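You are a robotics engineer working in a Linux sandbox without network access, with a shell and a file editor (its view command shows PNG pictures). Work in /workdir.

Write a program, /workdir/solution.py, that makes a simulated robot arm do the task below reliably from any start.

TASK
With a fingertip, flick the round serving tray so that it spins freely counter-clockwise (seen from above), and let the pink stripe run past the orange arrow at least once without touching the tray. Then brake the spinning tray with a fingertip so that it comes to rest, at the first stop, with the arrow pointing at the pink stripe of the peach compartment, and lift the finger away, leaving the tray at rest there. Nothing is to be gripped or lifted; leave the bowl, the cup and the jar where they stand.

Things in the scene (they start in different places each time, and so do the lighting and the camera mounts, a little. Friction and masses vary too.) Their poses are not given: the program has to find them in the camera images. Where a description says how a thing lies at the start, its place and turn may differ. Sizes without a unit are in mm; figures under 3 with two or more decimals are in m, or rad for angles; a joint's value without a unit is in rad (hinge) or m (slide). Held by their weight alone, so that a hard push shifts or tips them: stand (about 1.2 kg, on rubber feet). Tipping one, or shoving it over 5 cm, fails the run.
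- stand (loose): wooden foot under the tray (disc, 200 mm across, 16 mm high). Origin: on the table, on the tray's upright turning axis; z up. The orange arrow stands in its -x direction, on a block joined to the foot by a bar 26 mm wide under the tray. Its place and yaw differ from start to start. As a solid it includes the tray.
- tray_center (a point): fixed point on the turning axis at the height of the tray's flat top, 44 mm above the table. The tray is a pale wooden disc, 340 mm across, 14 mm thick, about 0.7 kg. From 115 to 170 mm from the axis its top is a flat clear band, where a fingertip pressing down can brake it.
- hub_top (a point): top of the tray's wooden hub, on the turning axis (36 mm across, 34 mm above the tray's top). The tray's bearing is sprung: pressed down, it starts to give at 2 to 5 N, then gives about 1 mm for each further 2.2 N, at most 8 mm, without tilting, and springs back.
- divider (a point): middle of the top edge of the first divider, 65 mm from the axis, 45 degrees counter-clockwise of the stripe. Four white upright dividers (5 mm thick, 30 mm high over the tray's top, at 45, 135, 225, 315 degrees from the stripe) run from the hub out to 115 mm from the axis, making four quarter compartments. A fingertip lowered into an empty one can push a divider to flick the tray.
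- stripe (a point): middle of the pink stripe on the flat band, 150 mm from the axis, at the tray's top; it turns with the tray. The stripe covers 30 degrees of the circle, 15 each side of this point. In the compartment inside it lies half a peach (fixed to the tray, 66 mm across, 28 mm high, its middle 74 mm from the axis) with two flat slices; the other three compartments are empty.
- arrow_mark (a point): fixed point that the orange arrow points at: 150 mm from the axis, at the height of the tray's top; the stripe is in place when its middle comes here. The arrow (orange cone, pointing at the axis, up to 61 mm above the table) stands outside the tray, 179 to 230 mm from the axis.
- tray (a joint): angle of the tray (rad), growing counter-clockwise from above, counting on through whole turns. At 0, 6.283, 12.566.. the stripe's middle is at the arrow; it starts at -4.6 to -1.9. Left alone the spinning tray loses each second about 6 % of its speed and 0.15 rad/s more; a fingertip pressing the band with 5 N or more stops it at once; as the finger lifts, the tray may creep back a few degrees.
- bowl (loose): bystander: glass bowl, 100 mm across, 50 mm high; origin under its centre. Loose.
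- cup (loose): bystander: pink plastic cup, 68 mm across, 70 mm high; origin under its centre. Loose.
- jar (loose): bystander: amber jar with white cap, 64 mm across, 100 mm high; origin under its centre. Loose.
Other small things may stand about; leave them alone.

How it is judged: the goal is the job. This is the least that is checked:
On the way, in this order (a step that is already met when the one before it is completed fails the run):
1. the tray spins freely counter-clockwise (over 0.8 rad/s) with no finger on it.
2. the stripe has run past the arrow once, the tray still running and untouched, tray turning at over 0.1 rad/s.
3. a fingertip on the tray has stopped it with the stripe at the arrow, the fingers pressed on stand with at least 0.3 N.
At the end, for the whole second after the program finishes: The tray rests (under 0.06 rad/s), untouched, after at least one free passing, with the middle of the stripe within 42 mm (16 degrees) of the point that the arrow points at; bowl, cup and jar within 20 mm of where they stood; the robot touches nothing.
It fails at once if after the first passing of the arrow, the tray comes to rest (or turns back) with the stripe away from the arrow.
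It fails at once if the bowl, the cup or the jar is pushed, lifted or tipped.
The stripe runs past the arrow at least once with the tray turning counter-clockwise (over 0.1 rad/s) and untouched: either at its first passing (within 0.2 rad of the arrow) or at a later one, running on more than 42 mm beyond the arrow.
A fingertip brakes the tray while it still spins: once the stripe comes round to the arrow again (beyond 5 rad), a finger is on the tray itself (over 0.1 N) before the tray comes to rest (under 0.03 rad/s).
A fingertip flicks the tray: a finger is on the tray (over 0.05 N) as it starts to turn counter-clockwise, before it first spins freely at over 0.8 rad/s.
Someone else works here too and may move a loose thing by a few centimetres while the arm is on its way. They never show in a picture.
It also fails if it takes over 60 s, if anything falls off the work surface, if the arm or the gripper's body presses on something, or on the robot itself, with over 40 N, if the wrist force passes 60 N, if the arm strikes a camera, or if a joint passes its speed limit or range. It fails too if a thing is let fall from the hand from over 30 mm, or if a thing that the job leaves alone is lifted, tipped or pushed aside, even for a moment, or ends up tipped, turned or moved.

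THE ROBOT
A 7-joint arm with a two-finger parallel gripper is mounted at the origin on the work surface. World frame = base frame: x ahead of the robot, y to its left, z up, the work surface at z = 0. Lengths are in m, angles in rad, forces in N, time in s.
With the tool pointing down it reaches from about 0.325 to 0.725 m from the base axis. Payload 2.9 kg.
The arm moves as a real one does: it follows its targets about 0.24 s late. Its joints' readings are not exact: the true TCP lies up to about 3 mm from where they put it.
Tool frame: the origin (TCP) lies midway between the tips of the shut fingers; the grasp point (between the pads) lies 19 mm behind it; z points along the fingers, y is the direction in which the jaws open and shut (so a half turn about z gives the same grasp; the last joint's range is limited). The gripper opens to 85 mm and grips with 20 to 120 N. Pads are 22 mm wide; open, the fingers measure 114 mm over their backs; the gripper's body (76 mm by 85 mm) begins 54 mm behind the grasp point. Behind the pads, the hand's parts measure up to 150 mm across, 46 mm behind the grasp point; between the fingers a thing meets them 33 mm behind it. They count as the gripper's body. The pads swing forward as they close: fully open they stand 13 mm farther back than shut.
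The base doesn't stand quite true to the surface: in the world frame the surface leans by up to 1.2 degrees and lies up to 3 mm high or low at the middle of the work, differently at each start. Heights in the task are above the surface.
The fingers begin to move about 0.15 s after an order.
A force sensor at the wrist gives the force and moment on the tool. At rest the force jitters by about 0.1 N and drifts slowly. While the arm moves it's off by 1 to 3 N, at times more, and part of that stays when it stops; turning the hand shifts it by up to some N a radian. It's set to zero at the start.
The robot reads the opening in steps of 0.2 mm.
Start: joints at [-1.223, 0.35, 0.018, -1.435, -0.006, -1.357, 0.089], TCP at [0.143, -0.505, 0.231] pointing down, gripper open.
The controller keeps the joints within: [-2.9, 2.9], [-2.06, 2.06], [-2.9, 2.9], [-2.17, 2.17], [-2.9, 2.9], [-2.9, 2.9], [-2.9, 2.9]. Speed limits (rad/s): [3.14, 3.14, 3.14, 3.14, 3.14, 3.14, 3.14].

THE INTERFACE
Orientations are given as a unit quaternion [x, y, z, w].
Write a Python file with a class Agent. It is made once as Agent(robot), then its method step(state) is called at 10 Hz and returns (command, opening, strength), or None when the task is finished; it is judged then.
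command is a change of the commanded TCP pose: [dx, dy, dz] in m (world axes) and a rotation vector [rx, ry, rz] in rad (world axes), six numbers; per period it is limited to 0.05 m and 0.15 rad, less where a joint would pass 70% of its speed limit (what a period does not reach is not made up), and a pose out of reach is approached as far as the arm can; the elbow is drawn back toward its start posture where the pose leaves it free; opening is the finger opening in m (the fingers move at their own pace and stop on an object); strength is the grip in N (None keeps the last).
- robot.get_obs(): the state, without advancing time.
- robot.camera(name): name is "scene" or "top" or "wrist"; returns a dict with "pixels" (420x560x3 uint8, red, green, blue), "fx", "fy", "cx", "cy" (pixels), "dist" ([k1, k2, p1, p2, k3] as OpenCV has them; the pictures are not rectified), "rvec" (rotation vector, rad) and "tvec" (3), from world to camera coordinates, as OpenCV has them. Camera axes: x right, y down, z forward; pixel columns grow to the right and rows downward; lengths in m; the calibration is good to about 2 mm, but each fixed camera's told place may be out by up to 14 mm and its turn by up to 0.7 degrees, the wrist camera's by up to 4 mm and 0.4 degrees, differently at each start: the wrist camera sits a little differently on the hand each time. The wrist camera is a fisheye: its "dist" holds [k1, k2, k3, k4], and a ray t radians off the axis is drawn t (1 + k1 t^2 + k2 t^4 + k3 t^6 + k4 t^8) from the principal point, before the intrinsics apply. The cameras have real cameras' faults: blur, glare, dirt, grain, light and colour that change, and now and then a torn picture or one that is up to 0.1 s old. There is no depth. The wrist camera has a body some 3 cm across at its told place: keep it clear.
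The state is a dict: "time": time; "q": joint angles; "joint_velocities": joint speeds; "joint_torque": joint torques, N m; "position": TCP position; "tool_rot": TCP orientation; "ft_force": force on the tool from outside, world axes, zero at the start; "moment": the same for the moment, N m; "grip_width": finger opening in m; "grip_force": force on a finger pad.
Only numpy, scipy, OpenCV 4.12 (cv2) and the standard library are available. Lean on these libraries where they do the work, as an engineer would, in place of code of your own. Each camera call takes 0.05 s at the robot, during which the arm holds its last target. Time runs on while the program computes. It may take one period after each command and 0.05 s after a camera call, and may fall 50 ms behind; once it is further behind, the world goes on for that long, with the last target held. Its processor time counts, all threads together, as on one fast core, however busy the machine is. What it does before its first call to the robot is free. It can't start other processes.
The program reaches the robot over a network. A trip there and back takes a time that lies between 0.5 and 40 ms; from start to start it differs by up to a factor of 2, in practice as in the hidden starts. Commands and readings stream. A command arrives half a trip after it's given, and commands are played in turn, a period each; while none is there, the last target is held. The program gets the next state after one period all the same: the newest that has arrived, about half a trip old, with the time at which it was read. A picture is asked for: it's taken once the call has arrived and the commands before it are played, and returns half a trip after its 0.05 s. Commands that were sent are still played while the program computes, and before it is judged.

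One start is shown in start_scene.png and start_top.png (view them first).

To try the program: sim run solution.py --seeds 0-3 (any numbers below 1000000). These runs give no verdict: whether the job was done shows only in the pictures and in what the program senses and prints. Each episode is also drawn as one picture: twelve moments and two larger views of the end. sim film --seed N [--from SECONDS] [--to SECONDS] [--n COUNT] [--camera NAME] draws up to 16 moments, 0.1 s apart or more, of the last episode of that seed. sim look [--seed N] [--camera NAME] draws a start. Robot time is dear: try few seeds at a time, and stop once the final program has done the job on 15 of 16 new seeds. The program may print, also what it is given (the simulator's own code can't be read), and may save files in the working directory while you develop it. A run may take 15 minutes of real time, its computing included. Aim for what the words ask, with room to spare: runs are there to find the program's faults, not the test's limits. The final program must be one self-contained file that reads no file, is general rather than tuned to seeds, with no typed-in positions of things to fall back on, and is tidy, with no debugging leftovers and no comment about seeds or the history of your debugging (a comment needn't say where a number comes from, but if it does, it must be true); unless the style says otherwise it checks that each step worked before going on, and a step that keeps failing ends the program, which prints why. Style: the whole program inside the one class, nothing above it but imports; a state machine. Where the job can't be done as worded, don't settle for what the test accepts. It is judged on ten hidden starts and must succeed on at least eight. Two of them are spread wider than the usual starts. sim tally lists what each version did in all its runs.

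View /workdir/start_scene.png

View /workdir/start_top.png

```bash
cd /workdir; ls -la; sim --help; sim run --help; sim look --help; sim film --help; nproc; python3 -c "import cv2, scipy, numpy; print(cv2.__version__, scipy.__version__, numpy.__version__)"
```

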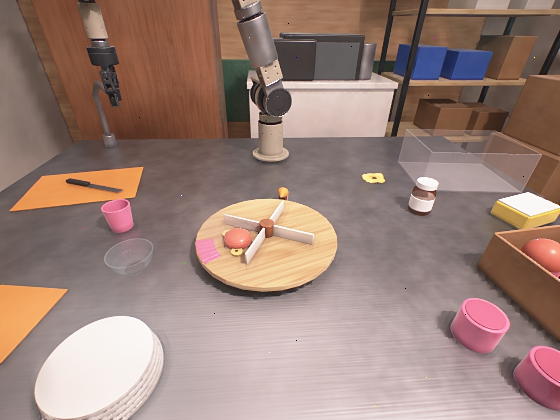

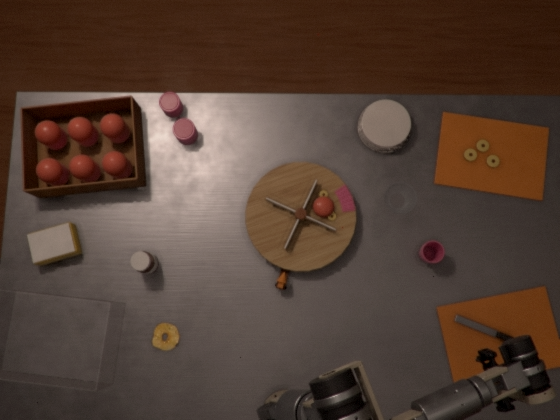

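```text
total 556
drwxr-xr-x  3 agent agent   4096 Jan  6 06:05 .
drwxr-xr-x 23 root  root    4096 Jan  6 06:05 ..
drwxr-xr-x  2 agent agent   4096 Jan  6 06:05 pics
-rw-r--r--  1 agent agent 258695 Jan  1  1970 start_scene.png
-rw-r--r--  1 agent agent 294275 Jan  1  1970 start_top.png
usage: sim [-h] {run,look,film,tally} ...

positional arguments:
  {run,look,film,tally}

options:
  -h, --help            show this help message and exit
usage: sim run [-h] [--seeds SEEDS] [--film] program

positional arguments:
  program

options:
  -h, --help     show this help message and exit
  --seeds SEEDS
  --film
usage: sim look [-h] [--seed SEED] [--camera CAMERA]

options:
  -h, --help       show this help message and exit
  --seed SEED
  --camera CAMERA
usage: sim film [-h] [--seed SEED] [--from START] [--to STOP] [--n N]
                [--camera CAMERA]

options:
  -h, --help       show this help message and exit
  --seed SEED
  --from START
  --to STOP
  --n N
  --camera CAMERA
4
4.12.0 1.16.1 2.3.5
```

```bash
cd /workdir; for s in 1 2 3 4 5 6; do sim look --seed $s --camera top; done; sim look --seed 1 --camera wrist; sim look --seed 1; ls -la pics; sim tally
```

```text
picture: /workdir/pics/look_1.png
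picture: /workdir/pics/look_2.png
picture: /workdir/pics/look_3.png
picture: /workdir/pics/look_4.png
picture: /workdir/pics/look_5.png
picture: /workdir/pics/look_6.png
picture: /workdir/pics/look_7.png
picture: /workdir/pics/look_8.png
total 2332
drwxr-xr-x 2 agent agent   4096 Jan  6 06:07 .
drwxr-xr-x 3 agent agent   4096 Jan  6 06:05 ..
-rw-r--r-- 1 agent agent 289892 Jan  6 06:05 look_1.png
-rw-r--r-- 1 agent agent 331826 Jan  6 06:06 look_2.png
-rw-r--r-- 1 agent agent 296182 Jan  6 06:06 look_3.png
-rw-r--r-- 1 agent agent 291413 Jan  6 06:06 look_4.png
-rw-r--r-- 1 agent agent 274781 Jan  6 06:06 look_5.png
-rw-r--r-- 1 agent agent 342766 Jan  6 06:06 look_6.png
-rw-r--r-- 1 agent agent 260630 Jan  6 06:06 look_7.png
-rw-r--r-- 1 agent agent 272229 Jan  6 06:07 look_8.png
no runs yet
```

```bash
cd /workdir; python3 -c "
import cv2,numpy as np
im=[cv2.imread(f'pics/look_{i}.png') for i in range(1,9)]
print([i.shape for i in im])
im.append(im[0]*0)
cv2.imwrite('m.png',np.vstack([np.hstack(im[i:i+3]) for i in (0,3,6)]))"
```

View /workdir/m.png

```text
[(420, 560, 3), (420, 560, 3), (420, 560, 3), (420, 560, 3), (420, 560, 3), (420, 560, 3), (420, 560, 3), (420, 560, 3)]
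```

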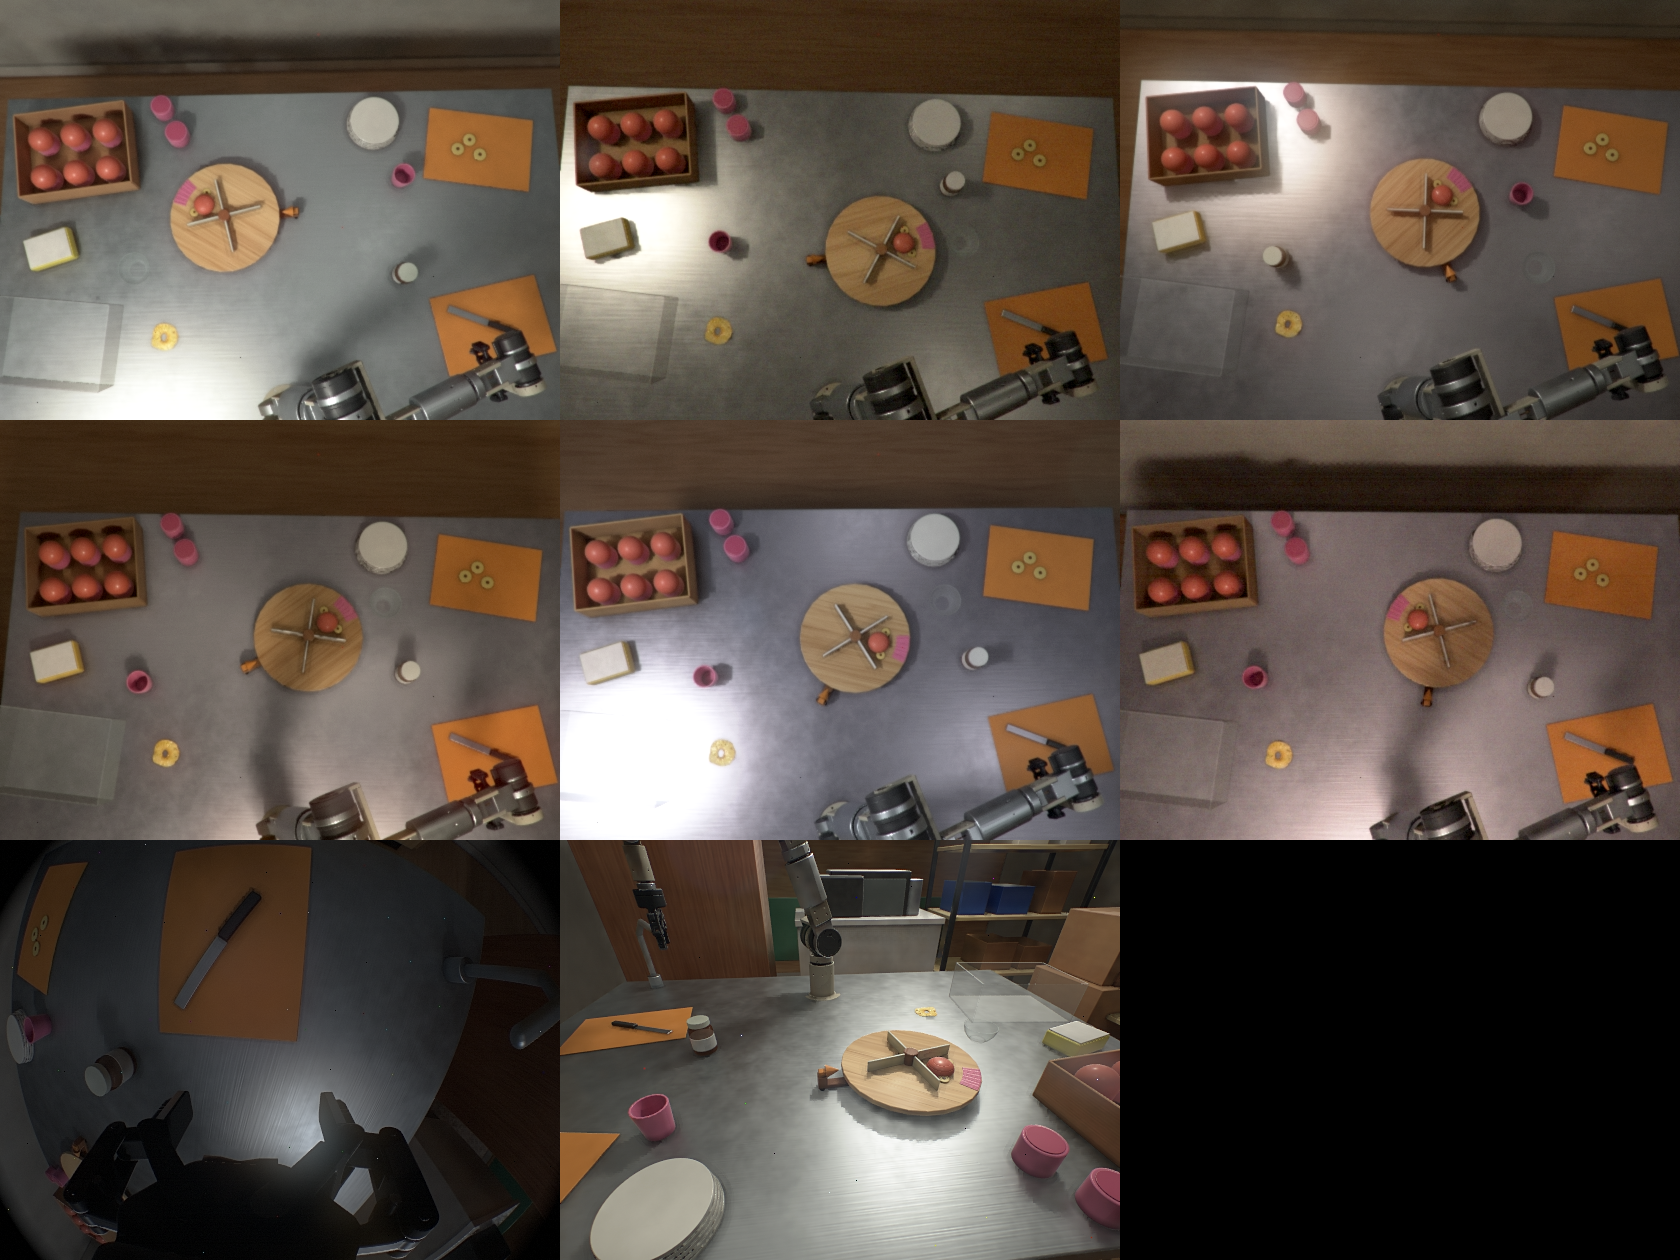

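```bash
mkdir -p /workdir/dev && cd /workdir && cat > dev/probe.py <<'E'
import numpy as np, pickle, time, os
from scipy.spatial.transform import Rotation as R
class Agent:
    def __init__(s, robot):
        s.r=robot; s.g=s.run(); s.log=[]; s.pics=[]
    def snap(s,n,tag=''):
        t0=s.r.get_obs()['time']; c=s.r.camera(n); o=s.r.get_obs()
        s.pics.append(dict(name=n,tag=tag,cam=c,t0=t0,obs=o)); print(n,tag,t0,o['time'],list(c.keys()) if len(s.pics)==1 else '')
    def go(s,p,rot,n):
        p0=s.p.copy(); r0=s.R; dv=(rot*r0.inv()).as_rotvec(); u0=0
        for i in range(n):
            u=(i+1)/n; u=u*u*(3-2*u)
            d=(np.array(p)-p0)*(u-u0); w=dv*(u-u0); u0=u
            s.p=s.p+d; s.R=R.from_rotvec(w)*s.R
            yield np.r_[d,w]
    def wait(s,n):
        for i in range(n): yield np.zeros(6)
    def run(s):
        st=s.st; s.p=np.array(st['position']); s.R=R.from_quat(st['tool_rot']); print(st, s.R.as_matrix())
        for n in ('top','scene','wrist'): s.snap(n,'start')
        R0=s.R
        yield from s.go([0.38,-0.3,0.28],R.from_rotvec([0,0,0.6])*R0,15)
        R1=R.from_rotvec([0,0,1.3])*R0
        yield from s.go([0.46,0,0.25],R1,15)
        yield from s.wait(8)
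        for n in ('top','scene','wrist'): s.snap(n,'v1')
        yield from s.go([0.46,0,0.15],R1,10)
        yield from s.wait(8)
        for n in ('top','scene','wrist'): s.snap(n,'v2')
        for k in range(4):
            s.snap('wrist','rep'); yield np.zeros(6)
        for d in ([0,.025,0],[0,-.025,0]):
            for k in range(5): yield np.r_[d,0,0,0]
            yield from s.wait(10)
        yield np.r_[0,0,-.012,0,0,0]
        yield from s.wait(10)
        s.snap('wrist','rep')
        yield np.r_[0,0,.012,0,0,0]
        for k in range(8):
            s.snap('wrist','rep'); yield np.zeros(6)
        pickle.dump((s.log,s.pics),open('/workdir/dev/probe_%d.pkl'%len([f for f in os.listdir('/workdir/dev') if f.startswith('probe_')]),'wb'))
    def step(s,st):
        s.st=st
        try: c=next(s.g)
        except StopIteration: return None
        s.log.append((st,c))
        return c,0.0,40
E
time sim run dev/probe.py --seeds 1; ls dev pics
```

```text
seed 1: ran (14.14 s)
  peaks (forces smoothed over 0.04 s; joint_speed as a share of its limit): {'wrist_N': 2.75, 'joint_speed': 0.18}
  printed:
    {'time': 0.0, 'q': array([-1.22725843,  0.35475574,  0.02225658, -1.43488624, -0.00635918,
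           -1.3556586 ,  0.09103588]), 'joint_velocities': array([-9.53178044e-03, -3.82895919e-05, -1.80562554e-04,  2.55103826e-03,
            1.26769477e-03,  2.62474555e-03,  1.82672988e-03]), 'joint_torque': array([ 3.86194977e-01, -2.34773996e+01, -9.17166195e-01,  1.74682458e+01,
           -2.00488972e+00, -7.56486166e-02,  1.00310870e-02]), 'position': array([ 0.1436041 , -0.50569498,  0.22837188]), 'tool_rot': array([ 0.79728645, -0.60359793, -0.00113425, -0.00160341]), 'ft_force': array([0., 0., 0.]), 'moment': array([ 0.00208771, -0.00477659,  0.0014132 ]), 'grip_force': 0.0, 'grip_width': 0.08537399999999999} [[ 2.71336505e-01 -9.62484537e-01  1.26996753e-04]
     [-9.62477263e-01 -2.71333936e-01  3.92601780e-03]
     [-3.74427290e-03 -1.18750344e-03 -9.99992285e-01]]
    top start 0.0 0.0667 ['pixels', 'fx', 'fy', 'cx', 'cy', 'dist', 'rvec', 'tvec']
    scene start 0.0667 0.15 
    wrist start 0.15 0.225 
    top v1 4.025 4.1083 
    scene v1 4.1083 4.1917 
    wrist v1 4.1917 4.275 
    top v2 6.075 6.1583 
    scene v2 6.1583 6.2417 
    wrist v2 6.2417 6.325 
    wrist rep 6.325 6.4083 
    wrist rep 6.5083 6.5917 
    wrist rep 6.6917 6.775 
    wrist rep 6.875 6.9583 
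    wrist rep 11.1583 11.2417 
    wrist rep 11.3417 11.425 
    wrist rep 11.525 11.6083 
    wrist rep 11.7083 11.7917 
    wrist rep 11.8917 11.975 
    wrist rep 12.075 12.1583 
    wrist rep 12.2583 12.3417 
    wrist rep 12.4417 12.525 
    wrist rep 12.625 12.7083 
seed 1 drawn, picture: /workdir/pics/film_1_1.png
1 run
dev:
probe.py
probe_0.pkl

pics:
film_1_1.png
look_1.png
look_2.png
look_3.png
look_4.png
look_5.png
look_6.png
look_7.png
look_8.png

real	0m40.141s
user	0m0.033s
sys	0m0.032s
```

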